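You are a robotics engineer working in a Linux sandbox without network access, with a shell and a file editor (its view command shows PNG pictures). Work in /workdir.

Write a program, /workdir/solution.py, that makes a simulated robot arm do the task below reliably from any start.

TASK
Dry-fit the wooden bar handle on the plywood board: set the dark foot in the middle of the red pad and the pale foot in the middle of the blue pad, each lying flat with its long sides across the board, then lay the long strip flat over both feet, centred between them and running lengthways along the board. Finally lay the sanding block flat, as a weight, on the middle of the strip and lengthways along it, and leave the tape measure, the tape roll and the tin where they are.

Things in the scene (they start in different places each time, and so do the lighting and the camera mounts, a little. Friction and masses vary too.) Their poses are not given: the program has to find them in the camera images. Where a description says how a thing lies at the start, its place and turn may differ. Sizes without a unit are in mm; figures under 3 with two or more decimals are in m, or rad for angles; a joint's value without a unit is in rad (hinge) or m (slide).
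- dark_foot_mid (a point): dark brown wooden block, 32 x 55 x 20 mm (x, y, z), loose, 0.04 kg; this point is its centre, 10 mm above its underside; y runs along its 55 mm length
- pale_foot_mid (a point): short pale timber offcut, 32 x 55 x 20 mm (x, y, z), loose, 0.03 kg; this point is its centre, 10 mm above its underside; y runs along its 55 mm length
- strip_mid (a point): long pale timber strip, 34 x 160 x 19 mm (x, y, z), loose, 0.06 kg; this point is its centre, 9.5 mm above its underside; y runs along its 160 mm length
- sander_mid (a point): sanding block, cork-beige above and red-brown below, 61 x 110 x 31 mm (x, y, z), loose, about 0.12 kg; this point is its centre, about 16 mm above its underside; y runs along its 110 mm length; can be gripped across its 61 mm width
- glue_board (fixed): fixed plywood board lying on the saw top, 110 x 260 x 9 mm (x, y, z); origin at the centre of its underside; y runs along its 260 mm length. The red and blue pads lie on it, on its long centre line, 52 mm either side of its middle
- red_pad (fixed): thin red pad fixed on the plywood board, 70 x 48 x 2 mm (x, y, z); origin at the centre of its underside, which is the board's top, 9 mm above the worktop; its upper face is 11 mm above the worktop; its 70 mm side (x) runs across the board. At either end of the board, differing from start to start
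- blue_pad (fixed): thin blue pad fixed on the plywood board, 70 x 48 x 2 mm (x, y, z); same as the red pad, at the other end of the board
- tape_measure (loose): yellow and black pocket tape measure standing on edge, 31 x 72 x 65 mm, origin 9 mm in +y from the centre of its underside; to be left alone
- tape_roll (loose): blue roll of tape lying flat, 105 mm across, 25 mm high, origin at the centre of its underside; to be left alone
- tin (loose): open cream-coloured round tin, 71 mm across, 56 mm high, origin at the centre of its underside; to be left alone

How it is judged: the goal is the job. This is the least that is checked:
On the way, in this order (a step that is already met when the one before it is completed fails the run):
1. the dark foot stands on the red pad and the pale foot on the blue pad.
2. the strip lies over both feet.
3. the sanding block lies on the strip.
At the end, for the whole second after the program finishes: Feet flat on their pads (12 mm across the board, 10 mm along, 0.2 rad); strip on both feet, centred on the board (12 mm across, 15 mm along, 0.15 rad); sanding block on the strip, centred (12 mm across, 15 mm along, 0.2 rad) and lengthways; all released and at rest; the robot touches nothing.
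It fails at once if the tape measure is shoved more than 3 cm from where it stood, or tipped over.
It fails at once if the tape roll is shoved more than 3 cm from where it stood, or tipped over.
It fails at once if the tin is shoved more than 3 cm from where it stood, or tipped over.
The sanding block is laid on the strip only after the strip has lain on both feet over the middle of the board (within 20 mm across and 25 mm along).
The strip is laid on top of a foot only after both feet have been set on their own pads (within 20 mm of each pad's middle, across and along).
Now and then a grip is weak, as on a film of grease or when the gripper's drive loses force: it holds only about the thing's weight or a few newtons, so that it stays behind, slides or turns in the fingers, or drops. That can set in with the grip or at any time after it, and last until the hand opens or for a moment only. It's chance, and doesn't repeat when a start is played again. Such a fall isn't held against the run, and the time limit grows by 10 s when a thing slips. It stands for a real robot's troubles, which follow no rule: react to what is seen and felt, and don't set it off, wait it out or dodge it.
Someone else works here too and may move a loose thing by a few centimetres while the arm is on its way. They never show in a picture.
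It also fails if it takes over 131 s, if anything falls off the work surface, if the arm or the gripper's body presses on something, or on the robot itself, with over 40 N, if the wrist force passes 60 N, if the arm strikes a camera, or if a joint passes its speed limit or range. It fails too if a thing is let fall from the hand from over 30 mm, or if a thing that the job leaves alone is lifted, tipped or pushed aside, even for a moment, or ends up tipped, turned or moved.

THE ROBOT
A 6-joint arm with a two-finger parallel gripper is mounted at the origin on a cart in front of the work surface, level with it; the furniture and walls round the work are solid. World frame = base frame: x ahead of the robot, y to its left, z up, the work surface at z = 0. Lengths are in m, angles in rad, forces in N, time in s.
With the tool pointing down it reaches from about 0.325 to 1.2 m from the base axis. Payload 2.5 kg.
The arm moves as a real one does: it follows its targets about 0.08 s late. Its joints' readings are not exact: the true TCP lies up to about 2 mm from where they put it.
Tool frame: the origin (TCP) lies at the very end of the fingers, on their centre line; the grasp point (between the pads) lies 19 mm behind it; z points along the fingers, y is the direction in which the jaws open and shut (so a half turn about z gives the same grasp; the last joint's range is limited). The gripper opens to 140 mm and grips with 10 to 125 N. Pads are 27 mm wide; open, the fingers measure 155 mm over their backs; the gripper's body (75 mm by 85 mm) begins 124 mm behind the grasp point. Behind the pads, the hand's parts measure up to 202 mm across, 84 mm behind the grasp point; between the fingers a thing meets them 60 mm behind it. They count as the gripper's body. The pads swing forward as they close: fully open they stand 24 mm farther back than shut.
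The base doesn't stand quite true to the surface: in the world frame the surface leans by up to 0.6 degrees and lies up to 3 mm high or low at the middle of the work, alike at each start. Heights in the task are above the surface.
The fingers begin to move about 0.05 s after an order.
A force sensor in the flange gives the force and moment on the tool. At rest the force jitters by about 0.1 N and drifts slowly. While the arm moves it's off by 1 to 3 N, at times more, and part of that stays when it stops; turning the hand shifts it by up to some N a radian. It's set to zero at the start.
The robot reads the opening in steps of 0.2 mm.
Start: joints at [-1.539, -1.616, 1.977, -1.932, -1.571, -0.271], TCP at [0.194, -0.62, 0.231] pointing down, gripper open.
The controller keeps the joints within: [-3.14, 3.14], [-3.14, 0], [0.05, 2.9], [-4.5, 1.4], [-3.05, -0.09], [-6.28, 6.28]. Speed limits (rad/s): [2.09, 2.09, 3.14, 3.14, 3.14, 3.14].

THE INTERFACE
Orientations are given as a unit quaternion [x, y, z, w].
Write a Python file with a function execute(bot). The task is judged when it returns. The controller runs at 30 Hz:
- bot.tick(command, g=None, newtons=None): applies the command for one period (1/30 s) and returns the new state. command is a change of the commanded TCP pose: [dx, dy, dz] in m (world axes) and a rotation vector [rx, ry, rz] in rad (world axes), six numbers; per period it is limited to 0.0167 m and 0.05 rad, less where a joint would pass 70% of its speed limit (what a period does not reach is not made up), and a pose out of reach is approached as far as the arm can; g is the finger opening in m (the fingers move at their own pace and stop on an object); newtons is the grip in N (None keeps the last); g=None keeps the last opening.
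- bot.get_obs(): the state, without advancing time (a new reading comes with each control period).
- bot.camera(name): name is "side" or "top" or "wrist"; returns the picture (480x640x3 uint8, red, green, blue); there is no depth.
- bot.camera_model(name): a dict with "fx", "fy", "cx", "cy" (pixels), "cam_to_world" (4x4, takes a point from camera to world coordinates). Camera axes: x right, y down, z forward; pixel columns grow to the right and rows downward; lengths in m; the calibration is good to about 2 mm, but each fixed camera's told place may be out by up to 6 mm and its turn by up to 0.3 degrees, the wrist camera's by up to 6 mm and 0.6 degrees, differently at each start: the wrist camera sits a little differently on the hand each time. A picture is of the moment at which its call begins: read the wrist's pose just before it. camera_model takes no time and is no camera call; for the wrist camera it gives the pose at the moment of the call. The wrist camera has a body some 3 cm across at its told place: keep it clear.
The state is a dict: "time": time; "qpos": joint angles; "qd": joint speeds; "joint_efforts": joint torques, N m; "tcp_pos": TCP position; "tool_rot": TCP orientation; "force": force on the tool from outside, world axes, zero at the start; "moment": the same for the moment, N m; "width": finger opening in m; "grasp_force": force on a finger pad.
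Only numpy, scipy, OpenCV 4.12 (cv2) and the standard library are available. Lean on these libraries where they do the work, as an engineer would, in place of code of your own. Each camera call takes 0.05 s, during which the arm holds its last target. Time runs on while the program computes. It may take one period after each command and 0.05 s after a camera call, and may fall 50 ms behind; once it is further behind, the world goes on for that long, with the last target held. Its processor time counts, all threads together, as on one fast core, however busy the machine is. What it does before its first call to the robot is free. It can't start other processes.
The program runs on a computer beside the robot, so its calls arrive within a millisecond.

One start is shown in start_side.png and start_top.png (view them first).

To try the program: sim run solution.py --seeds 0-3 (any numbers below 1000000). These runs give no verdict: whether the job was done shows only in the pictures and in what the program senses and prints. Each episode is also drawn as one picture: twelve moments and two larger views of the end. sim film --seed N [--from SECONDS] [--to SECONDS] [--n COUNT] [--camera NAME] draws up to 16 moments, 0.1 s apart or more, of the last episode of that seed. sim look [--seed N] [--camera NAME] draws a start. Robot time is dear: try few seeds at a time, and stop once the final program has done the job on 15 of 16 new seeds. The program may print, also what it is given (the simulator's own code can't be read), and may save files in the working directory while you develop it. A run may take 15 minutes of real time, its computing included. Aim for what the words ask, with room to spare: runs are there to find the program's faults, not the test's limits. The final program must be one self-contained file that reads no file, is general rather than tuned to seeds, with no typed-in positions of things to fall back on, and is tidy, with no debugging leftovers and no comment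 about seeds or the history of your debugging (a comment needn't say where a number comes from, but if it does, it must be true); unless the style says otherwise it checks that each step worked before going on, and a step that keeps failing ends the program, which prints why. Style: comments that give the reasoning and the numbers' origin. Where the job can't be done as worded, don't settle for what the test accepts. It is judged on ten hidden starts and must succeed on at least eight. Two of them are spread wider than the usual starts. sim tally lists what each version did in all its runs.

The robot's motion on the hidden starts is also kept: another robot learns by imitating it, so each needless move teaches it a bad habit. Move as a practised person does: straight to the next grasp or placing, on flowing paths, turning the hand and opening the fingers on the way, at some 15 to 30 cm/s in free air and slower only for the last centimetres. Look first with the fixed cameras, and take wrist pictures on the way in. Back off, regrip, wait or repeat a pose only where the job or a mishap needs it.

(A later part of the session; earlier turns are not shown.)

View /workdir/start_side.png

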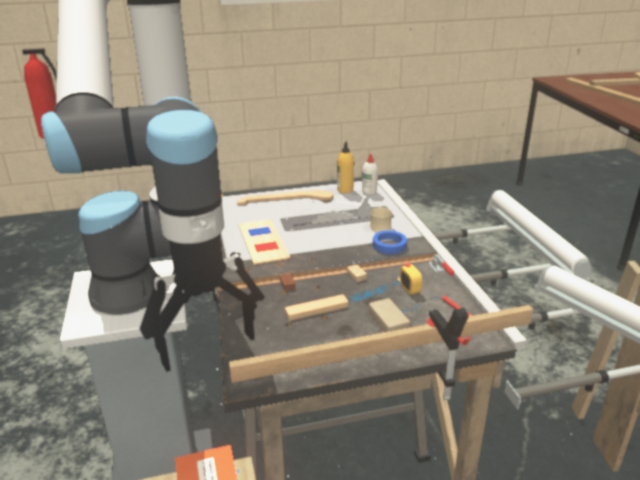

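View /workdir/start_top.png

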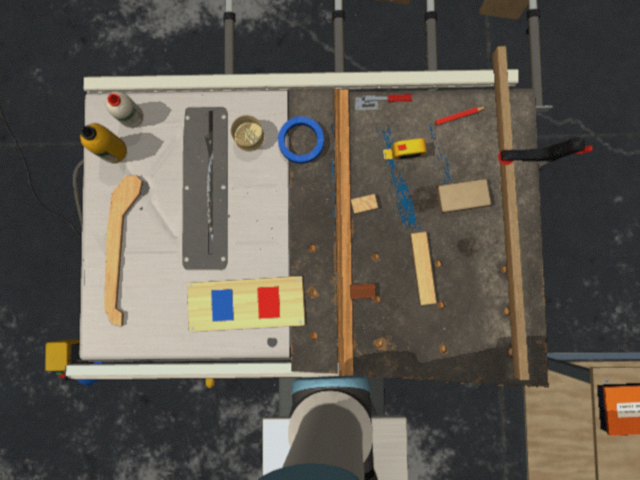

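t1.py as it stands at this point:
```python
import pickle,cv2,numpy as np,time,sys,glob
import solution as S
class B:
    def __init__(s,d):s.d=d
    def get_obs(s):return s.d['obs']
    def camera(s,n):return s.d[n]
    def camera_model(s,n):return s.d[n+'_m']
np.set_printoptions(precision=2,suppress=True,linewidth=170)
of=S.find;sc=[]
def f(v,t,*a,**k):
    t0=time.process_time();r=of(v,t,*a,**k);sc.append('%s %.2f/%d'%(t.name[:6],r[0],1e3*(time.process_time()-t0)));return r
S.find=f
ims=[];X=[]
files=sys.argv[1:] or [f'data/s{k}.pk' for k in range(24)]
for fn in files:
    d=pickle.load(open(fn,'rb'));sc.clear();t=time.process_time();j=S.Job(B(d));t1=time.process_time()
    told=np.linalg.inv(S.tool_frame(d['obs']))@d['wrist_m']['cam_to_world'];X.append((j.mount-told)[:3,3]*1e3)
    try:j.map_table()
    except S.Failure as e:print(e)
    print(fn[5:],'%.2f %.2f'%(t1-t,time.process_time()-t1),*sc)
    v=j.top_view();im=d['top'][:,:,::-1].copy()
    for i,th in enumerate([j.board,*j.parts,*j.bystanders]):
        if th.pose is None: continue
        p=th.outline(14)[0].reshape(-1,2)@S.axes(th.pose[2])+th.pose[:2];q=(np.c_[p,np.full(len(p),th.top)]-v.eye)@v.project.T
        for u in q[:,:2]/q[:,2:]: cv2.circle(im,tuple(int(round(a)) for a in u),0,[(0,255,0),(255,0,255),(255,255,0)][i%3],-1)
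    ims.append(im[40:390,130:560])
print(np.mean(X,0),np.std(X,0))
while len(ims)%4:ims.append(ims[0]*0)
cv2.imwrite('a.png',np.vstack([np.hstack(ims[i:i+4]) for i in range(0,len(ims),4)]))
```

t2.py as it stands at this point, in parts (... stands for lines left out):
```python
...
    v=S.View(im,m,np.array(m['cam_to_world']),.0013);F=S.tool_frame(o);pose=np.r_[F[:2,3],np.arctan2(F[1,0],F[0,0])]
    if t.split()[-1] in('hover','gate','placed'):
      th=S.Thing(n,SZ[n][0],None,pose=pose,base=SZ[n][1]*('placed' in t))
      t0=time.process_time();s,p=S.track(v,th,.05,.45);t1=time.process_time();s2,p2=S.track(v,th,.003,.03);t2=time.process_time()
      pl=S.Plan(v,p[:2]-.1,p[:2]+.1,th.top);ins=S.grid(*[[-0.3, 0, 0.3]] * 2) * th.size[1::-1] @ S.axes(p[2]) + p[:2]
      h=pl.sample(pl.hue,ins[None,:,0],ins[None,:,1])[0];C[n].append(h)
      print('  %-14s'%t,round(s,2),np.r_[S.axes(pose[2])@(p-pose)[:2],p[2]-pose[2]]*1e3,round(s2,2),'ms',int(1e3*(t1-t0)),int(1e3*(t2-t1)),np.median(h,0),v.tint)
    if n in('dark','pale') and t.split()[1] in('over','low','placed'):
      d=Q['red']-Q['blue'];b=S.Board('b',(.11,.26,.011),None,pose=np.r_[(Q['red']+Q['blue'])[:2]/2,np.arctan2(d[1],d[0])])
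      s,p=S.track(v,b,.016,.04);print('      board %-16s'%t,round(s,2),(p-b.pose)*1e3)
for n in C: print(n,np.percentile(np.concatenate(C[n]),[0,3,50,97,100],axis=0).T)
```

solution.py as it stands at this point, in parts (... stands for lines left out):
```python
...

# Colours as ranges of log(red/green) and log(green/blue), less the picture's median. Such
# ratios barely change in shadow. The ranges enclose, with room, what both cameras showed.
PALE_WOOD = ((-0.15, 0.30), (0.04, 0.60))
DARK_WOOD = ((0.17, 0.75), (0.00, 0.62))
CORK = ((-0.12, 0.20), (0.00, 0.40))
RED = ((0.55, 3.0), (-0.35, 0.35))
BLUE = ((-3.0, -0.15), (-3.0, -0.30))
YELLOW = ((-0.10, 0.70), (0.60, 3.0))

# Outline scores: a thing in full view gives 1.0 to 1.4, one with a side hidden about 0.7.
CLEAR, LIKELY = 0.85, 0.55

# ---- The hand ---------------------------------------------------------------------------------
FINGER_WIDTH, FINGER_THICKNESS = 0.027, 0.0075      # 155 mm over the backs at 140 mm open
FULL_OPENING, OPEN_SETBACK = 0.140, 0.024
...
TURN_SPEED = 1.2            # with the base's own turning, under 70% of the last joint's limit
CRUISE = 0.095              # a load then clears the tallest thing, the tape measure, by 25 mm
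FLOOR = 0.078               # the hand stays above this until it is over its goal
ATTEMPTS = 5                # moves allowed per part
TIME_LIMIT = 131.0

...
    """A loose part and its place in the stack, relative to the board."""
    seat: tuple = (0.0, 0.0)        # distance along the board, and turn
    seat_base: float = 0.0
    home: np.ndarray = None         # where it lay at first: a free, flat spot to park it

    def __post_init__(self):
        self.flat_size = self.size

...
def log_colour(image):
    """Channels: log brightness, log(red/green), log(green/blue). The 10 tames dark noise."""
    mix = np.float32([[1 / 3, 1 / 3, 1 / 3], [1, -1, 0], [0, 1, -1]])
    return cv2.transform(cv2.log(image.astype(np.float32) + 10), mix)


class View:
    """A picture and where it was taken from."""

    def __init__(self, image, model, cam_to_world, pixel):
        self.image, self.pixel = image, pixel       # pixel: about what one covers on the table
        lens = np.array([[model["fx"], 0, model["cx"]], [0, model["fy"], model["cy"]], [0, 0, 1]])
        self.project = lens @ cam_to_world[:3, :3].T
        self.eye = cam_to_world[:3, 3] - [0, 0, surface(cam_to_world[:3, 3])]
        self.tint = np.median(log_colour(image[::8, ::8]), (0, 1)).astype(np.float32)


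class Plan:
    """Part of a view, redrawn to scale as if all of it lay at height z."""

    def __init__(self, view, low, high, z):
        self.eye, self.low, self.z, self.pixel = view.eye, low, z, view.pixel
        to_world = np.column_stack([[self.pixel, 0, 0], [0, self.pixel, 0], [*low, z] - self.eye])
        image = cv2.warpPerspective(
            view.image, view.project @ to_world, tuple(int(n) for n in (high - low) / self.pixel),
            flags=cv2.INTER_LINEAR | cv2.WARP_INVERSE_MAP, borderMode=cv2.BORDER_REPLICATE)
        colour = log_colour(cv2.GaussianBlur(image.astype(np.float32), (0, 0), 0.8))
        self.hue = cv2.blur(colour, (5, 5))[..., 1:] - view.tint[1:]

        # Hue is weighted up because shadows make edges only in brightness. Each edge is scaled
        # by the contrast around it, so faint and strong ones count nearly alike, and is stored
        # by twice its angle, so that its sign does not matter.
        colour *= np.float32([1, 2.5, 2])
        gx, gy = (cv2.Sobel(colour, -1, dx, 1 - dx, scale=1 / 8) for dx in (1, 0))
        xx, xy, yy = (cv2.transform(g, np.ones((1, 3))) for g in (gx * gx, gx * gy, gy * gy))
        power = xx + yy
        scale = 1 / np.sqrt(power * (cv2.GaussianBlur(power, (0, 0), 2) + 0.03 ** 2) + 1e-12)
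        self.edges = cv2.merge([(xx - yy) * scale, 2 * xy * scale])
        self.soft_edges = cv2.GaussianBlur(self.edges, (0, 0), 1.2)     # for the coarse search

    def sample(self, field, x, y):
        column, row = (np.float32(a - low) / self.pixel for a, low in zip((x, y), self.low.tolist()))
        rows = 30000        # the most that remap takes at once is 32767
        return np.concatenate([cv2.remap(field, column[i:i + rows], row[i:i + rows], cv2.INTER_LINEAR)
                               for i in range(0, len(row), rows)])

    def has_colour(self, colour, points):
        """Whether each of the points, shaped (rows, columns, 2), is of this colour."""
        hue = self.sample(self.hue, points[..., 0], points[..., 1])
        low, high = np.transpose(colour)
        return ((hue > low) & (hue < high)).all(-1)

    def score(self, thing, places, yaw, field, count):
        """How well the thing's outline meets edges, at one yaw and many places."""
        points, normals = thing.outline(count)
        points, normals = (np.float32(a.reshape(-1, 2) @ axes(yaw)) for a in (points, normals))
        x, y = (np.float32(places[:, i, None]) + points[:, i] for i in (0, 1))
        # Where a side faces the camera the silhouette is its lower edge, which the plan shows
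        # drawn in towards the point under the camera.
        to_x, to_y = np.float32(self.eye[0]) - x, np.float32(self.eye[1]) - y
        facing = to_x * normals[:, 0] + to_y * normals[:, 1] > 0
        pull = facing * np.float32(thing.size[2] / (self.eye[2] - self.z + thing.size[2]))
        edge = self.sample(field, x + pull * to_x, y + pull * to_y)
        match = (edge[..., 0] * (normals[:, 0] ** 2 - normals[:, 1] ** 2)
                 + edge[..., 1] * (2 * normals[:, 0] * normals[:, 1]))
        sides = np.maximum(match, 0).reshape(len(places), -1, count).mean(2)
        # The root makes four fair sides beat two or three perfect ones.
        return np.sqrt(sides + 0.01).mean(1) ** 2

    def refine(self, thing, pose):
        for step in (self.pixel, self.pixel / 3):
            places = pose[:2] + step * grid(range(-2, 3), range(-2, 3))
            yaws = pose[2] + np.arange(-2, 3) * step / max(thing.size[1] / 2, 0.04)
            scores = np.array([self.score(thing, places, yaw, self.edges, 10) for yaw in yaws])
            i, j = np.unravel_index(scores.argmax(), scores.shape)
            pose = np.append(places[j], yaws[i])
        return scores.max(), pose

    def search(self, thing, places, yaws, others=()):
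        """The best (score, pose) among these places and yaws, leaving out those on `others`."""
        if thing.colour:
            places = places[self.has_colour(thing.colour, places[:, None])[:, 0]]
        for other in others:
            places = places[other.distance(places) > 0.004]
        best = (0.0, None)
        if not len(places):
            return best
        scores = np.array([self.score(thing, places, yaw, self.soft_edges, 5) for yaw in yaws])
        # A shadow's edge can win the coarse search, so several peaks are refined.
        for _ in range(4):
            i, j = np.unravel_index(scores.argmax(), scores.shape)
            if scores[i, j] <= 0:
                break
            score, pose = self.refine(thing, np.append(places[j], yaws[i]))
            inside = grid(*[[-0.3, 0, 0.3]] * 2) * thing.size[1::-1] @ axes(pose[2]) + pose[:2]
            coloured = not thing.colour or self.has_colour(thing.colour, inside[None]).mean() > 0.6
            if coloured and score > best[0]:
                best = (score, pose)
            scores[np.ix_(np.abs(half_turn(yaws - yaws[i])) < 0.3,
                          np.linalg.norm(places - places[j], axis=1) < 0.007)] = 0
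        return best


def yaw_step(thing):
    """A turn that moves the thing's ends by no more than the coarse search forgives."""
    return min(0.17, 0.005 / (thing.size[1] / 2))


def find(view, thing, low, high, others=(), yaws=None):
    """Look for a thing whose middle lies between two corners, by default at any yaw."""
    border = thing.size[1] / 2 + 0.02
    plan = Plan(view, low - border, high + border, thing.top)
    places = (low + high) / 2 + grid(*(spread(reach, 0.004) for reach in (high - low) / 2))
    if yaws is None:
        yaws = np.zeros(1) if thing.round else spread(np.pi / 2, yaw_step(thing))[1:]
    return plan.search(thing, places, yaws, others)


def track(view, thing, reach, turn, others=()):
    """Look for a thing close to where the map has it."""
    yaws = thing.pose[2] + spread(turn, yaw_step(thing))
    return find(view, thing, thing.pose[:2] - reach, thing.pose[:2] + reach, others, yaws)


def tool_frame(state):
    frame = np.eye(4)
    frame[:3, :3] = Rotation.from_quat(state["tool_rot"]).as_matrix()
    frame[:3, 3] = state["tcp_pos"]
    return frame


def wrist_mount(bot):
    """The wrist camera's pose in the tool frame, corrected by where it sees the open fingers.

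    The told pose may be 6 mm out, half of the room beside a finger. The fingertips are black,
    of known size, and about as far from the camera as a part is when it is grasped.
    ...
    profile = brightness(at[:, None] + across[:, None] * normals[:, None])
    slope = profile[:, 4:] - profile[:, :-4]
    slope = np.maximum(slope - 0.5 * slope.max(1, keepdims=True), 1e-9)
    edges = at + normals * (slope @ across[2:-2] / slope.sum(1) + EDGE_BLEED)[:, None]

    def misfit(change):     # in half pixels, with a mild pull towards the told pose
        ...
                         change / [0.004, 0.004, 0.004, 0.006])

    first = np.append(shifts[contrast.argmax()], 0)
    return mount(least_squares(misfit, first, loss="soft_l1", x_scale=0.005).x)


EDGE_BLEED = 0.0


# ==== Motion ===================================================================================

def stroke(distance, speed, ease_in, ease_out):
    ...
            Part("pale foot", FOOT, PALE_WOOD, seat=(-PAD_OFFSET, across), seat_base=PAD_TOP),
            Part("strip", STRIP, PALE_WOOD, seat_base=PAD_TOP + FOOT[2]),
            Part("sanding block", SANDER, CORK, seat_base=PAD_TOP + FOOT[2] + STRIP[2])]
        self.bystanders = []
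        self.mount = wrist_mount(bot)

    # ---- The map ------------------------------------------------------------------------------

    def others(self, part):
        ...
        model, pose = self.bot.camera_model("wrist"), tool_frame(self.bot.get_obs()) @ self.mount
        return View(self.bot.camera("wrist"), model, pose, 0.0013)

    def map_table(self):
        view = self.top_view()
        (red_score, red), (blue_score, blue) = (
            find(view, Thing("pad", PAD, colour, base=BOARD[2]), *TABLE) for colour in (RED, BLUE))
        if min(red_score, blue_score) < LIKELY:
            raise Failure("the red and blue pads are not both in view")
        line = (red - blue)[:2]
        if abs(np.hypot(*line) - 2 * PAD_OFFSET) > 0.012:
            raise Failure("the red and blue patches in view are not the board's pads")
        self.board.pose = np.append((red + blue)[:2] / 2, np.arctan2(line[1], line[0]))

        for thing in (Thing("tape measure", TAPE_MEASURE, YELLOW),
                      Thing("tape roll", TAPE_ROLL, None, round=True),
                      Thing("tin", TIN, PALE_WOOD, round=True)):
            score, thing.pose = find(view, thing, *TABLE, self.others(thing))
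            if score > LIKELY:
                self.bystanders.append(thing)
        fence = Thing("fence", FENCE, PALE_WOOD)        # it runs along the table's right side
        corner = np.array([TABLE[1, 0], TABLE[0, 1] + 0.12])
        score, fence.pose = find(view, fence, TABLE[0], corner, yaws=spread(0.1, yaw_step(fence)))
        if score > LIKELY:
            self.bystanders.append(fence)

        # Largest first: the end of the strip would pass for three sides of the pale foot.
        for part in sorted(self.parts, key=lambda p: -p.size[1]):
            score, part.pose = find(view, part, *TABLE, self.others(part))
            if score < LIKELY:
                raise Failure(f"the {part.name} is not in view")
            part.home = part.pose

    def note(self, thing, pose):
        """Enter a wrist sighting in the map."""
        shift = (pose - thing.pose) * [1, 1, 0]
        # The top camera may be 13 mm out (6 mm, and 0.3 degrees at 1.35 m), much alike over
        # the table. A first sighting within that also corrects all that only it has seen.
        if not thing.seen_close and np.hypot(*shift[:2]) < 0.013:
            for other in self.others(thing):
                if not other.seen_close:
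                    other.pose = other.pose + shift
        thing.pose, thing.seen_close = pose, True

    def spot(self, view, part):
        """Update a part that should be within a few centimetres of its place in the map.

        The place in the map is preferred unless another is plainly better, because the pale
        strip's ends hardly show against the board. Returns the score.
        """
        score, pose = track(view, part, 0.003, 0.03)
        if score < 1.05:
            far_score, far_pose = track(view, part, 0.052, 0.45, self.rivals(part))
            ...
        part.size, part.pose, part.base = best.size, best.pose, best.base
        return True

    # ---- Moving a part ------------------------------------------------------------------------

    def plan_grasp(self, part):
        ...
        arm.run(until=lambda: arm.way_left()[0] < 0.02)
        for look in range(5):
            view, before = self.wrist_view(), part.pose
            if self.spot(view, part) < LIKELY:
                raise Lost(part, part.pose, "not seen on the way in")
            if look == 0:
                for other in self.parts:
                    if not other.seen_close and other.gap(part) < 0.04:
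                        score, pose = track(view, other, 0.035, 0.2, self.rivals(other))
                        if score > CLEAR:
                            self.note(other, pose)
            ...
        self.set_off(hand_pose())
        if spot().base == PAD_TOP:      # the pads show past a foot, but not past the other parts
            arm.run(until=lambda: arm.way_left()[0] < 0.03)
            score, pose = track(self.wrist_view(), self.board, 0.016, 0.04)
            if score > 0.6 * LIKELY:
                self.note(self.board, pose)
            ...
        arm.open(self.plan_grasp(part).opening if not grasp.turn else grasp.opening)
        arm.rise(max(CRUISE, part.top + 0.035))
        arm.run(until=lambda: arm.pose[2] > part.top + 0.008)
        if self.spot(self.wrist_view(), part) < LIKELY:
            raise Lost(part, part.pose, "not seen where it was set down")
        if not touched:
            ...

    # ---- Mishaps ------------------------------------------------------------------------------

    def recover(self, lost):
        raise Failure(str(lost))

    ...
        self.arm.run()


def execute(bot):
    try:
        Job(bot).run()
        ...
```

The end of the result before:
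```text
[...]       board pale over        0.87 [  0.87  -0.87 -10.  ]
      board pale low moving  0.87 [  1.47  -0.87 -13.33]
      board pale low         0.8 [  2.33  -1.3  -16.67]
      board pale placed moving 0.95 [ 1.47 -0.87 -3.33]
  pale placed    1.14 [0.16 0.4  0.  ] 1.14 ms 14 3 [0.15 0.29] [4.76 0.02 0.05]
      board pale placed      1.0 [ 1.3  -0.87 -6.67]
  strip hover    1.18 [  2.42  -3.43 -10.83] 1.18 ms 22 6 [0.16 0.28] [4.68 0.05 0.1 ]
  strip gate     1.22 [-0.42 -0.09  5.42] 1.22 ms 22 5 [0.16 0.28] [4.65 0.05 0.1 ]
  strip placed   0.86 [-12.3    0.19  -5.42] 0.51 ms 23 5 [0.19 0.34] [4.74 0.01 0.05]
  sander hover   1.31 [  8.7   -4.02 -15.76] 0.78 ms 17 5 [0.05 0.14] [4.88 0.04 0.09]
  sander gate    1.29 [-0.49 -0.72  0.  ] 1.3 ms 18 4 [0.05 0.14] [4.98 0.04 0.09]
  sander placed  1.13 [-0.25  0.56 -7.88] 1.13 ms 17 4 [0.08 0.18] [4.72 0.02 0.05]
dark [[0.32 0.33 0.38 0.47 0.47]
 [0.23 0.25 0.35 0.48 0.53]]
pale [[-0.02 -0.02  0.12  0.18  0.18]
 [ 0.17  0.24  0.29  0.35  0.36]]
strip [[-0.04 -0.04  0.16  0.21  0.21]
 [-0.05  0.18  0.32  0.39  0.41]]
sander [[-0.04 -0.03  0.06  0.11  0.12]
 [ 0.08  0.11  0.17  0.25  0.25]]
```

```bash
cd /workdir; python3 - <<'E'
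s=open('solution.py').read()
def between(a,b,new):
    global s
    i=s.index(a);j=s.index(b,i);s=s[:i]+new+s[j:]
def rep(a,b):
    global s
    assert s.count(a)==1,(a,s.count(a));s=s.replace(a,b)

between('PALE_WOOD = ','RED = ','''PALE_WOOD = ((-0.15, 0.30), (0.04, 0.60))
DARK_WOOD = ((0.17, 0.75), (0.04, 0.62))
ANY_WOOD = ((-0.15, 0.75), (0.04, 0.62))
CORK = ((-0.12, 0.20), (0.03, 0.40))
''')
between('class Plan:','def tool_frame','''class Plan:
    """The part of a view between two corners, redrawn to scale as if all lay at height z."""

    def __init__(self, view, low, high, z):
        self.eye, self.low, self.z, self.pixel = view.eye, low, z, view.pixel
        to_world = np.column_stack([[self.pixel, 0, 0], [0, self.pixel, 0], [*low, z] - self.eye])
        image = cv2.warpPerspective(
            view.image, view.project @ to_world, tuple(int(n) for n in (high - low) / self.pixel),
            flags=cv2.INTER_LINEAR | cv2.WARP_INVERSE_MAP, borderMode=cv2.BORDER_REPLICATE)
        colour = log_colour(cv2.GaussianBlur(np.float32(image), (0, 0), 0.8))
        self.colour = cv2.blur(colour, (5, 5)) - view.tint

        # Hue is weighted up because shadows make edges mostly in brightness. Each edge is scaled
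        # by the contrast around it, so that faint and strong ones count nearly alike, and is
        # stored by twice its angle, so that its sign does not matter.
        colour *= np.float32([1, 2.5, 2])
        gx, gy = (cv2.Sobel(colour, -1, dx, 1 - dx, scale=1 / 8) for dx in (1, 0))
        xx, xy, yy = (cv2.transform(g, np.ones((1, 3))) for g in (gx * gx, gx * gy, gy * gy))
        power = xx + yy
        scale = 1 / np.sqrt(power * (cv2.GaussianBlur(power, (0, 0), 2) + FAINT ** 2) + 1e-12)
        self.edges = cv2.merge([(xx - yy) * scale, 2 * xy * scale])
        self.soft_edges = cv2.GaussianBlur(self.edges, (0, 0), 1.2)     # for the coarse search

    def sample(self, field, x, y, z):
        """A field's values where the points (x, y, z) show in the plan; x and y are 2-D."""
        zoom = np.float32((self.eye[2] - self.z) / (self.eye[2] - z) / self.pixel)
        column, row = ((np.float32(a) - np.float32(eye)) * zoom + np.float32((eye - low) / self.pixel)
                       for a, eye, low in zip((x, y), self.eye, self.low))
        n = 30000           # remap takes no more than 32767 rows at once
        return np.concatenate([cv2.remap(field, column[i:i + n], row[i:i + n], cv2.INTER_LINEAR)
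                               for i in range(0, len(row), n)])

    def colour_at(self, points, z):
        return self.sample(self.colour, points[:, :1], points[:, 1:2], z)[:, 0]

    def has_colour(self, thing, points):
        if not thing.colour:
            return np.ones(len(points), bool)
        return within(self.colour_at(points, thing.top), thing.colour)

    def match(self, thing, places, yaw, field, count):
        """How well each side of the thing's outline meets edges, at one yaw and many places."""
        points, normals = (np.float32(a.reshape(-1, 2) @ axes(yaw)) for a in thing.outline(count))
        (nx, ny), eye = normals.T, np.float32(self.eye)
        x, y = (np.float32(places[:, i, None]) + points[:, i] for i in (0, 1))
        # Where a side faces the camera, the silhouette is its lower edge.
        facing = (eye[0] - x) * nx + (eye[1] - y) * ny > 0
        edge = self.sample(field, x, y, np.where(facing, np.float32(thing.base), np.float32(thing.top)))
        match = edge[..., 0] * (nx * nx - ny * ny) + edge[..., 1] * (2 * nx * ny)
        return np.maximum(match, 0).reshape(len(places), -1, count).mean(2)

    def score(self, *args):
        # The root makes four fair sides beat two or three perfect ones.
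        return np.sqrt(self.match(*args) + 0.01).mean(1) ** 2

    def refine(self, thing, pose):
        for step in (self.pixel, self.pixel / 3):
            places = pose[:2] + step * grid(range(-2, 3), range(-2, 3))
            yaws = pose[2] + np.arange(-2, 3) * step / max(thing.size[1] / 2, 0.04)
            scores = np.array([self.score(thing, places, yaw, self.edges, 10) for yaw in yaws])
            i, j = np.unravel_index(scores.argmax(), scores.shape)
            pose = np.append(places[j], yaws[i])
        return scores.max(), pose

    def find(self, thing, low, high, others=(), yaw=0.0, turn=np.pi / 2):
        """The best (score, pose) for a thing between two corners, within `turn` of `yaw`."""
        places = (low + high) / 2 + grid(*(spread(reach, 0.004) for reach in (high - low) / 2))
        # Steps in yaw move the ends by about as much as the blurred edges forgive, 5 mm.
        yaws = yaw + spread(0 if thing.round else turn, min(0.17, 0.01 / thing.size[1]))
        places = places[self.has_colour(thing, places)]
        for other in others:
            places = places[other.distance(places) > 0.004]
        best = (0.0, None)
        if not len(places):
            return best
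        if len(places) > 2000:
            # At any yaw the circle inside a box touches two opposite edges: a quick first sieve.
            circle = replace(thing, size=(thing.size[0], *thing.size[::2]), round=True)
            touch = self.match(circle, places, 0.0, self.soft_edges, 6).reshape(-1, 4).mean(1)
            places = places[np.argsort(-touch)[:2000]]
        scores = np.array([self.score(thing, places, a, self.soft_edges, 5) for a in yaws])
        for _ in range(4):      # a shadow's edge can win the coarse search: try several peaks
            i, j = np.unravel_index(scores.argmax(), scores.shape)
            if scores[i, j] <= 0:
                break
            score, pose = self.refine(thing, np.append(places[j], yaws[i]))
            inside = grid(*[[-0.3, 0, 0.3]] * 2) * thing.size[1::-1] @ axes(pose[2]) + pose[:2]
            if score > best[0] and self.has_colour(thing, inside).mean() > 0.6:
                best = (score, pose)
            scores[np.ix_(np.abs(half_turn(yaws - yaws[i])) < 0.3,
                          np.linalg.norm(places - places[j], axis=1) < 0.007)] = 0
        return best

    def track(self, thing, reach, turn, others=()):
        """Look for a thing close to where the map has it."""
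        middle = thing.pose[:2]
        return self.find(thing, middle - reach, middle + reach, others, thing.pose[2], turn)

    def find_tape_measure(self):
        """Its rounded case and belt clip make no box, so take the yellow patch most its size."""
        yellow = np.uint8(within(self.colour, YELLOW))
        best_misfit, best = 0.04, None
        for contour in cv2.findContours(yellow, cv2.RETR_EXTERNAL, cv2.CHAIN_APPROX_SIMPLE)[0]:
            middle, sides, degrees = cv2.minAreaRect(contour)
            # Most of what shows of it lies about 50 mm up.
            zoom = (self.eye[2] - 0.05) / (self.eye[2] - self.z)
            width, length = np.sort(sides) * self.pixel * zoom
            misfit = abs(width - TAPE_MEASURE[0]) + abs(length - TAPE_MEASURE[1] - 0.01)
            if misfit < best_misfit:
                xy = self.eye[:2] + zoom * (self.low + np.multiply(middle, self.pixel) - self.eye[:2])
                yaw = np.radians(degrees) + (sides[0] < sides[1]) * np.pi / 2
                size = tuple(np.maximum((width, length, 0), TAPE_MEASURE))
                best_misfit, best = misfit, Thing("tape measure", size, None, pose=np.append(xy, yaw))
        return best


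''')
rep('''class View:
''','''def within(colours, ranges):
    low, high = np.transpose(ranges)
    return ((colours[..., 1:] > low) & (colours[..., 1:] < high)).all(-1)


class View:
''')
rep('''.astype(np.float32)


class Plan''','''.astype(np.float32)

    def around(self, thing, reach):
        """The plan that shows a thing wherever it lies within `reach` of its place in the map."""
        half = reach + np.hypot(*thing.size[:2]) / 2 + 0.015
        return Plan(self, thing.pose[:2] - half, thing.pose[:2] + half, thing.top)


class Plan''')
rep('''CLEAR, LIKELY = 0.85, 0.55
''','''CLEAR, LIKELY = 0.85, 0.55
FAINT = 0.02                # change of log colour per pixel below which an edge fades out
''')
rep("slope.sum(1) + EDGE_BLEED)","slope.sum(1))")
between('    return mount(least_squares','# ==== Motion','''    fit = least_squares(misfit, first, loss="soft_l1", x_scale=0.005).x
    return mount(fit - [0.0007, 0, 0.003, 0])       # the fit's bias: its mean over 24 mountings


''')
between('    def map_table(self):','    def note(','''    def map_table(self):
        plan = Plan(self.top_view(), TABLE[0] - 0.08, TABLE[1] + 0.08, FOOT[2])

        def locate(thing, others=()):
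            score, thing.pose = plan.find(thing, *TABLE, others)
            if score < LIKELY:
                raise Failure(f"the {thing.name} is not in view")
            return thing

        red, blue = (locate(Thing(name, PAD, colour, base=BOARD[2])).pose[:2]
                     for name, colour in (("red pad", RED), ("blue pad", BLUE)))
        if abs(np.linalg.norm(red - blue) - 2 * PAD_OFFSET) > 0.012:
            raise Failure("the red and blue patches in view are not the board's pads")
        self.board.pose = np.append((red + blue) / 2, np.arctan2(*(red - blue)[::-1]))

        self.bystanders = [t for t in [plan.find_tape_measure()] if t]
        right_side = np.array([TABLE[1, 0], TABLE[0, 1] + 0.12])    # where the fence runs
        for thing, high, turn in ((Thing("tape roll", TAPE_ROLL, None, True), TABLE[1], 0),
                                  (Thing("tin", TIN, PALE_WOOD, True), TABLE[1], 0),
                                  (Thing("fence", FENCE, PALE_WOOD), right_side, 0.1)):
            score, thing.pose = plan.find(thing, TABLE[0], high, self.others(thing), 0, turn)
            if score > LIKELY:
                self.bystanders.append(thing)

        # The long parts first: the end of the strip would pass for three sides of a foot.
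        dark, pale, strip, sander = self.parts
        for part in (strip, sander):
            locate(part, self.others(part))
        # The feet are told apart by comparing them, as shadow can bring their hues close.
        feet = [locate(Thing("first foot", FOOT, ANY_WOOD), self.others(dark))]
        feet.append(locate(Thing("second foot", FOOT, ANY_WOOD), self.others(dark) + feet))
        feet.sort(key=lambda f: plan.colour_at(f.footprint(), f.top).mean(0) @ [0.25, -1, 0])
        dark.pose, pale.pose = feet[0].pose, feet[1].pose
        for part in self.parts:
            part.home = part.pose

''')
between('        score, pose = track(view, part, 0.003, 0.03)','    # ---- Moving a part','''        plan = view.around(part, 0.056)
        score, pose = plan.track(part, 0.003, 0.03)
        if score < 1.05:
            far_score, far_pose = plan.track(part, 0.056, 0.5, self.rivals(part))
            if far_score > max(1.2 * score, LIKELY):
                score, pose = far_score, far_pose
        if score > needed:
            self.note(part, pose)
        return score > needed

    def seek(self, view, part, low, high):
        """Look for a part that may have fallen: at any yaw, on any side and on anything."""
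        plan = Plan(view, low - 0.1, high + 0.1, part.flat_size[2])
        width, length, height = part.flat_size
        sizes = [part.flat_size, (height, length, width)]
        if part.flat_size == FOOT:      # only a foot is stubby enough to land on its end
            sizes.append((height, width, length))
        supports = [t for t in self.others(part)
                    if t is self.board or t in self.parts and t.base < part.seat_base + 0.005]
        middle, reach = (low + high) / 2, np.linalg.norm(high - low) / 2
        levels = {0.0} | {round(t.top, 2) for t in supports if t.distance(middle) < reach}
        best_score, best = LIKELY, None
        for size in sizes:
            for level in levels:
                guess = replace(part, size=size, base=level)
                score, guess.pose = plan.find(guess, low, high, self.rivals(guess))
                if score < 0.8 * LIKELY:
                    continue
                # Move it along the line of sight to the height at which it would rest there.
                base = self.resting_base(guess, supports)
                zoom = (view.eye[2] - base - size[2]) / (view.eye[2] - guess.top)
                guess.pose[:2] = view.eye[:2] + zoom * (guess.pose[:2] - view.eye[:2])
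                guess.base = base
                score, guess.pose = plan.track(guess, 0.004, 0.06)
                score *= 1.0 if size == part.flat_size else 0.9     # most falls end flat
                if score > best_score:
                    best_score, best = score, guess
            if best_score > 1.05:
                break
        if best:
            part.size, part.pose, part.base = best.size, best.pose, best.base
            part.doubtful = False
        return best is not None

''')
rep('''    def spot(self, view, part):
        """Update a part that should be within a few centimetres of its place in the map.

        The place in the map is preferred unless another is plainly better, because the pale
        strip's ends hardly show against the board. Returns the score.
''','''    def spot(self, view, part, needed=LIKELY):
        """Update a part that lies within a few centimetres of where the map has it, if seen.

        The place in the map is preferred unless another is plainly better, because the pale
        strip's ends hardly show against the board.
''')
rep("if self.spot(view, part) < LIKELY:","if not self.spot(view, part):")
rep("score, pose = track(view, other, 0.035, 0.2, self.rivals(other))","score, pose = view.around(other, 0.035).track(other, 0.035, 0.2, [part])")
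rep("track(self.wrist_view(), self.board, 0.016, 0.04)","self.wrist_view().around(self.board, 0.016).track(self.board, 0.016, 0.04)")
rep("if self.spot(self.wrist_view(), part) < LIKELY:","if not self.spot(self.wrist_view(), part, 0.7 * LIKELY):")
rep('''a free, flat spot to park it
''','''a free, flat spot to park it
    doubtful: bool = False          # something fell near it since it was last seen
''')
rep("        thing.pose, thing.seen_close = pose, True\n","        thing.pose, thing.seen_close, thing.doubtful = pose, True, False\n")
between('    def recover(self, lost):','def execute','''    def look_over(self, xy):
        """Hold the open hand high over a place, where it hides little, and take a picture."""
        arm = self.arm
        arm.rise(LOOKOUT)
        arm.head_for(np.array([*xy, LOOKOUT, arm.end[3]]), FLOOR, 0)
        arm.run(until=lambda: arm.pose[2] > FLOOR)
        arm.opening = 0.12
        arm.run()
        arm.hold(0.1)
        return self.wrist_view()

    def search_for(self, part, near):
        """Find a part again: from over the likely place, or else with the top camera."""
        view = self.look_over(near)
        for other in self.parts[::-1]:      # first the neighbours, which it may be lying on
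            if other is not part and other.doubtful:
                self.spot(view, other)
        if any(self.seek(view, part, near - reach, near + reach) for reach in (0.08, 0.16)):
            return
        self.arm.rise(self.start[2])
        self.arm.head_for(self.start, FLOOR, 0)     # where the arm hides none of the table
        self.arm.run()
        self.arm.hold(0.1)
        if not self.seek(self.top_view(), part, *TABLE):
            raise Failure(f"the {part.name} is lost: no camera shows it")

    def recover(self, lost):
        arm, part = self.arm, lost.part
        arm.watch = None
        arm.brake()
        arm.opening = max(arm.opening, part.size[0] + 2 * MARGIN)
        if np.linalg.norm(lost.near - part.pose[:2]) < 0.02:    # it has probably stayed put
            arm.rise(max(FLOOR, part.top + 0.04))
            arm.run()
            if self.spot(self.wrist_view(), part, CLEAR):
                return
        for other in self.parts:
            if other is not part and self.is_placed(other) and other.distance(lost.near) < 0.12:
                other.doubtful = True
        self.search_for(part, lost.near)

    def topple(self, part):
        raise Failure(f"the {part.name} lies on its side")

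    def lying_on(self, thing):
        """The topmost part that lies over a thing, if any."""
        above = [p for p in self.parts if p.name != thing.name
                 and p.top > thing.top + 0.004 and p.base > thing.base + 0.002 and p.gap(thing) < -0.002]
        return max(above, key=lambda p: p.top, default=None)

    # ---- The order of work --------------------------------------------------------------------

    def step(self):
        """Do the next thing that the stack needs; False when it needs nothing."""
        for part in self.parts:
            cover = self.lying_on(part)
            if part.doubtful and cover and self.is_placed(cover) and not cover.doubtful:
                part.doubtful = False       # what it carries has not moved
            if self.is_placed(part) and not part.doubtful:
                continue
            if part.doubtful and (not cover or cover.doubtful):
                self.search_for(cover or part, (cover or part).pose[:2])
                return True
            in_the_way = cover or next((p for p in self.parts[self.parts.index(part) + 1:]
                                        if p.gap(self.seat(part)) < 0.005 and p.top > part.seat_base), None)
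            mover = (self.lying_on(in_the_way) or in_the_way) if in_the_way else part
            self.moves[mover] += 1
            if self.moves[mover] > ATTEMPTS:
                raise Failure(f"the {mover.name} is not in place after {ATTEMPTS} attempts")
            if mover.size != mover.flat_size:
                self.topple(mover)
            elif in_the_way:
                print(f"{mover.name}: parking it to get at the {part.name}")
                self.place(mover, self.pick(mover), lambda: replace(mover, pose=mover.home, base=0.0))
            else:
                self.place(part, self.pick(part), lambda: self.seat(part))
            return True
        return False

    def run(self):
        self.map_table()
        while self.arm.state["time"] < TIME_LIMIT:
            try:
                if not self.step():
                    self.arm.run()
                    return
            except Lost as lost:
                print(lost)
                self.recover(lost)
        raise Failure("out of time")


''')
rep('''        self.bystanders = []
        self.mount''','''        self.bystanders = []
        self.moves = dict.fromkeys(self.parts, 0)
        self.start = self.arm.pose
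        self.mount''')
rep('''ATTEMPTS = 5 ''','''LOOKOUT = 0.14              # height from which the wrist camera searches for a fallen part
ATTEMPTS = 5 ''')
open('solution.py','w').write(s)
t=open('t1.py').read()
t=t.replace('of=S.find','of=S.Plan.find').replace('S.find=f','S.Plan.find=f');open('t1.py','w').write(t)
t=open('t2.py').read()
t=t.replace('S.track(v,th,.05,.45)','v.around(th,.05).track(th,.05,.45)').replace('S.track(v,th,.003,.03)','v.around(th,.003).track(th,.003,.03)').replace('S.track(v,b,.016,.04)','v.around(b,.016).track(b,.016,.04)').replace("pl.sample(pl.hue,ins[None,:,0],ins[None,:,1])[0]","pl.colour_at(ins,th.top)[:,1:]")
t=t.replace(";print('      board %-16s'%t,round(s,2),(p-b.pose)*1e3)",";zs=np.arange(-.008,.0081,.001);ZZ.append(zs[np.argmax([v.around(b,.016).track(S.replace(b,base=z),.008,.02)[0] for z in zs])]*1e3)").replace("C={","ZZ=[];C={")+"print(np.reshape(ZZ,(4,-1)))\n"
open('t2.py','w').write(t)
E
OMP_NUM_THREADS=1 python3 t1.py;  OMP_NUM_THREADS=1 python3 t2.py | grep -v 'gate'
```

View /workdir/a.png

```text
s0.pk 0.03 0.64 red pa 1.22/26 blue p 1.23/27 tape r 1.26/93 tin 1.14/27 fence 0.75/48 strip 1.34/133 sandin 1.32/101 first  1.34/66 second 1.11/65
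s1.pk 0.03 0.39 red pa 1.32/23 blue p 1.31/24 tape r 1.34/53 tin 1.10/16 fence 0.80/29 strip 1.27/78 sandin 1.21/57 first  1.36/39 second 1.35/38
s2.pk 0.02 0.38 red pa 1.35/17 blue p 1.38/16 tape r 1.32/50 tin 1.15/20 fence 0.78/30 strip 1.29/71 sandin 1.12/57 first  1.37/42 second 1.30/41
s3.pk 0.03 0.72 red pa 1.23/24 blue p 1.33/27 tape r 1.30/70 tin 1.08/48 fence 0.75/52 strip 1.34/148 sandin 1.24/121 first  1.30/93 second 1.29/94
s4.pk 0.03 0.72 red pa 1.30/24 blue p 1.30/25 tape r 1.27/70 tin 1.07/49 fence 1.05/52 strip 1.27/149 sandin 1.18/119 first  1.32/92 second 1.28/94
s5.pk 0.03 0.61 red pa 1.28/25 blue p 1.34/27 tape r 1.33/71 tin 1.07/26 fence 0.79/48 strip 1.26/129 sandin 1.25/102 first  1.27/67 second 1.24/63
s6.pk 0.03 0.63 red pa 1.36/23 blue p 1.39/24 tape r 1.20/61 tin 1.06/43 fence 0.75/47 strip 1.28/130 sandin 1.13/104 first  1.35/81 second 1.33/79
s7.pk 0.02 0.44 red pa 1.33/15 blue p 1.35/15 tape r 1.29/43 tin 1.11/30 fence 0.76/32 strip 1.30/86 sandin 1.13/82 first  1.31/54 second 1.25/57
s8.pk 0.03 0.50 red pa 1.33/24 blue p 1.31/26 tape r 1.34/62 tin 1.11/39 fence 0.73/42 strip 1.35/89 sandin 1.14/72 first  1.29/53 second 1.17/54
s9.pk 0.02 0.43 red pa 1.26/14 blue p 1.35/15 tape r 1.34/42 tin 1.08/29 fence 0.74/32 strip 1.35/86 sandin 1.25/70 first  1.32/53 second 1.27/58
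s10.pk 0.02 0.41 red pa 1.27/13 blue p 1.29/15 tape r 1.29/43 tin 1.13/25 fence 0.80/31 strip 1.11/84 sandin 1.17/69 first  1.29/49 second 1.25/50
s11.pk 0.02 0.39 red pa 1.21/14 blue p 1.25/16 tape r 1.33/45 tin 1.18/17 fence 0.97/33 strip 1.25/83 sandin 1.33/64 first  1.35/44 second 1.25/42
s12.pk 0.02 0.40 red pa 1.33/16 blue p 1.36/19 tape r 1.33/46 tin 1.23/18 fence 0.80/33 strip 1.34/85 sandin 1.09/66 first  1.33/41 second 1.16/42
s13.pk 0.02 0.40 red pa 1.39/15 blue p 1.37/17 tape r 1.35/49 tin 1.19/16 fence 0.80/33 strip 1.41/82 sandin 1.14/69 first  1.27/44 second 1.26/39
s14.pk 0.02 0.39 red pa 1.31/16 blue p 1.28/15 tape r 1.32/49 tin 1.23/20 fence 0.82/32 strip 1.24/74 sandin 1.25/67 first  1.36/44 second 1.25/45
s15.pk 0.02 0.45 red pa 1.27/16 blue p 1.28/16 tape r 1.34/49 tin 1.07/33 fence 0.71/32 strip 1.36/92 sandin 1.15/70 first  1.39/55 second 1.27/55
s16.pk 0.02 0.39 red pa 1.35/13 blue p 1.38/15 tape r 1.29/43 tin 1.01/18 fence 0.90/29 strip 1.36/82 sandin 1.13/67 first  1.33/47 second 1.27/45
s17.pk 0.02 0.45 red pa 1.36/15 blue p 1.41/16 tape r 1.30/46 tin 1.19/32 fence 0.72/32 strip 1.35/88 sandin 1.25/74 first  1.29/56 second 1.25/57
s18.pk 0.02 0.38 red pa 1.23/14 blue p 1.29/15 tape r 1.26/46 tin 1.13/18 fence 0.76/32 strip 1.36/85 sandin 1.10/62 first  1.30/41 second 1.26/41
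s19.pk 0.02 0.37 red pa 1.29/13 blue p 1.36/14 tape r 1.31/44 tin 1.16/16 fence 0.78/30 strip 1.39/76 sandin 1.21/62 first  1.30/41 second 1.19/44
s20.pk 0.02 0.40 red pa 1.18/15 blue p 1.21/16 tape r 1.36/47 tin 1.28/18 fence 0.80/33 strip 1.26/87 sandin 1.18/67 first  1.26/44 second 1.10/44
s21.pk 0.02 0.40 red pa 1.34/15 blue p 1.40/15 tape r 1.33/45 tin 1.15/19 fence 0.78/32 strip 1.32/83 sandin 1.16/67 first  1.34/44 second 1.28/45
s22.pk 0.02 0.48 red pa 1.32/16 blue p 1.37/17 tape r 1.23/47 tin 1.06/33 fence 0.76/35 strip 1.35/99 sandin 1.32/73 first  1.31/61 second 1.29/63
s23.pk 0.02 0.39 red pa 1.15/17 blue p 1.20/17 tape r 1.33/45 tin 1.23/20 fence 0.80/30 strip 1.29/78 sandin 1.14/64 first  1.33/43 second 1.32/43
[0.25 0.51 0.26] [2.35 2.3  2.48]
data/v0_3914.pk
  dark hover     1.31 [-3.63 15.03 43.33] 0.5 ms 16 3 [0.43 0.41] [4.8  0.05 0.1 ]
  dark placed    1.28 [-0.45  0.86 10.83] 1.28 ms 16 3 [0.44 0.41] [4.55 0.02 0.07]
  pale hover     1.29 [-2.33  5.99  0.  ] 1.29 ms 16 5 [0.08 0.3 ] [4.6  0.05 0.08]
  pale placed    1.25 [-0.45  0.86 10.83] 1.25 ms 14 3 [0.17 0.32] [4.66 0.02 0.06]
  strip hover    1.15 [ 2.87 -3.76 -5.42] 1.15 ms 23 4 [0.01 0.28] [4.77 0.05 0.1 ]
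  strip placed   1.08 [-0.01  0.43  0.  ] 1.09 ms 25 4 [0.17 0.38] [4.71 0.02 0.06]
  sander hover   1.17 [ 1.34 -5.48 -7.88] 1.18 ms 20 5 [0.06 0.17] [4.65 0.05 0.1 ]
  sander placed  1.22 [-0.01  0.43  7.88] 1.22 ms 21 4 [0.1  0.21] [4.72 0.02 0.06]
data/v0_4540.pk
  dark hover     1.32 [ 4.06  4.35 21.67] 1.31 ms 15 5 [0.38 0.31] [4.71 0.05 0.09]
  dark placed    1.39 [-0.43 -0.02 10.83] 1.39 ms 13 3 [0.33 0.36] [4.88 0.01 0.05]
  pale hover     1.33 [ -0.85  -6.27 -10.83] 1.33 ms 12 4 [0.12 0.28] [4.91 0.05 0.08]
  pale placed    1.34 [-0.45  0.42 -0.  ] 1.33 ms 13 3 [0.16 0.31] [5.16 0.02 0.05]
  strip hover    1.33 [ 4.75 -3.88 -5.42] 1.33 ms 21 6 [0.16 0.31] [4.84 0.05 0.1 ]
  strip placed   1.2 [0.43 0.02 0.  ] 1.2 ms 22 4 [0.21 0.38] [4.89 0.01 0.05]
  sander hover   1.14 [ -1.02  -4.48 -15.76] 1.14 ms 17 5 [0.06 0.16] [4.63 0.05 0.1 ]
  sander placed  1.13 [0.42 0.45 0.  ] 1.13 ms 17 3 [0.1  0.22] [4.86 0.01 0.04]
data/v0_4770.pk
  dark hover     1.31 [ 1.62 -0.76 10.83] 1.31 ms 17 4 [0.4  0.38] [4.76 0.07 0.14]
  dark placed    1.25 [ 0.43 -0.06 -0.  ] 1.24 ms 15 3 [0.44 0.46] [5.1  0.02 0.07]
  pale hover     1.29 [-0.49  0.36 21.67] 1.3 ms 17 3 [0.03 0.3 ] [4.63 0.06 0.13]
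  pale placed    1.25 [ -0.86   0.12 -10.83] 1.26 ms 16 3 [0.14 0.34] [4.88 0.03 0.08]
  strip hover    1.35 [ 0.15 -1.36 10.83] 1.35 ms 16 3 [0.07 0.37] [4.72 0.04 0.1 ]
  strip placed   0.6 [-47.21 -28.22   0.  ] 0.62 ms 16 3 [0.03 0.39] [4.93 0.02 0.07]
  sander hover   1.21 [ 1.78 -0.15  0.  ] 1.21 ms 12 2 [-0.01  0.14] [4.85 0.06 0.12]
  sander placed  1.15 [0.   0.   7.88] 1.15 ms 12 2 [0.11 0.25] [4.9  0.02 0.06]
data/v0_5409.pk
  dark hover     1.32 [-30.76  -4.96 -10.83] 0.42 ms 16 6 [0.35 0.26] [4.74 0.04 0.09]
  dark placed    1.36 [0. 0. 0.] 1.36 ms 16 4 [0.35 0.27] [4.72 0.04 0.08]
  pale hover     1.41 [5.94 0.3  0.  ] 1.41 ms 13 5 [0.12 0.24] [4.87 0.04 0.09]
  pale placed    1.15 [0.16 0.4  0.  ] 1.14 ms 12 3 [0.15 0.29] [4.76 0.02 0.05]
  strip hover    1.19 [  2.84  -3.34 -16.25] 1.19 ms 20 6 [0.16 0.28] [4.68 0.05 0.1 ]
  strip placed   0.93 [-11.9    0.04   5.42] 0.58 ms 23 5 [0.19 0.34] [4.74 0.01 0.05]
  sander hover   1.32 [  8.7   -4.02 -15.76] 0.71 ms 17 5 [0.05 0.14] [4.88 0.04 0.09]
  sander placed  1.15 [-0.25  0.56  0.  ] 1.15 ms 17 4 [0.08 0.18] [4.72 0.02 0.05]
dark [[0.32 0.33 0.38 0.47 0.47]
 [0.23 0.25 0.35 0.48 0.53]]
pale [[-0.02 -0.02  0.12  0.18  0.18]
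 [ 0.17  0.24  0.29  0.35  0.36]]
strip [[-0.04 -0.04  0.16  0.21  0.21]
 [-0.05  0.18  0.32  0.39  0.41]]
sander [[-0.04 -0.03  0.06  0.11  0.12]
 [ 0.08  0.11  0.17  0.25  0.25]]
[[-2. -2. -2. -1.  0. -1. -1. -1. -1. -1.  0. -1.]
 [-4. -3. -3. -4. -3. -3. -3. -3. -2. -2. -2. -2.]
 [-4. -3. -2. -3. -3. -3. -4. -3. -3. -3. -3. -3.]
 [-3. -3. -3. -8. -3. -3. -2. -2.  0.  3.  0.  0.]]
```

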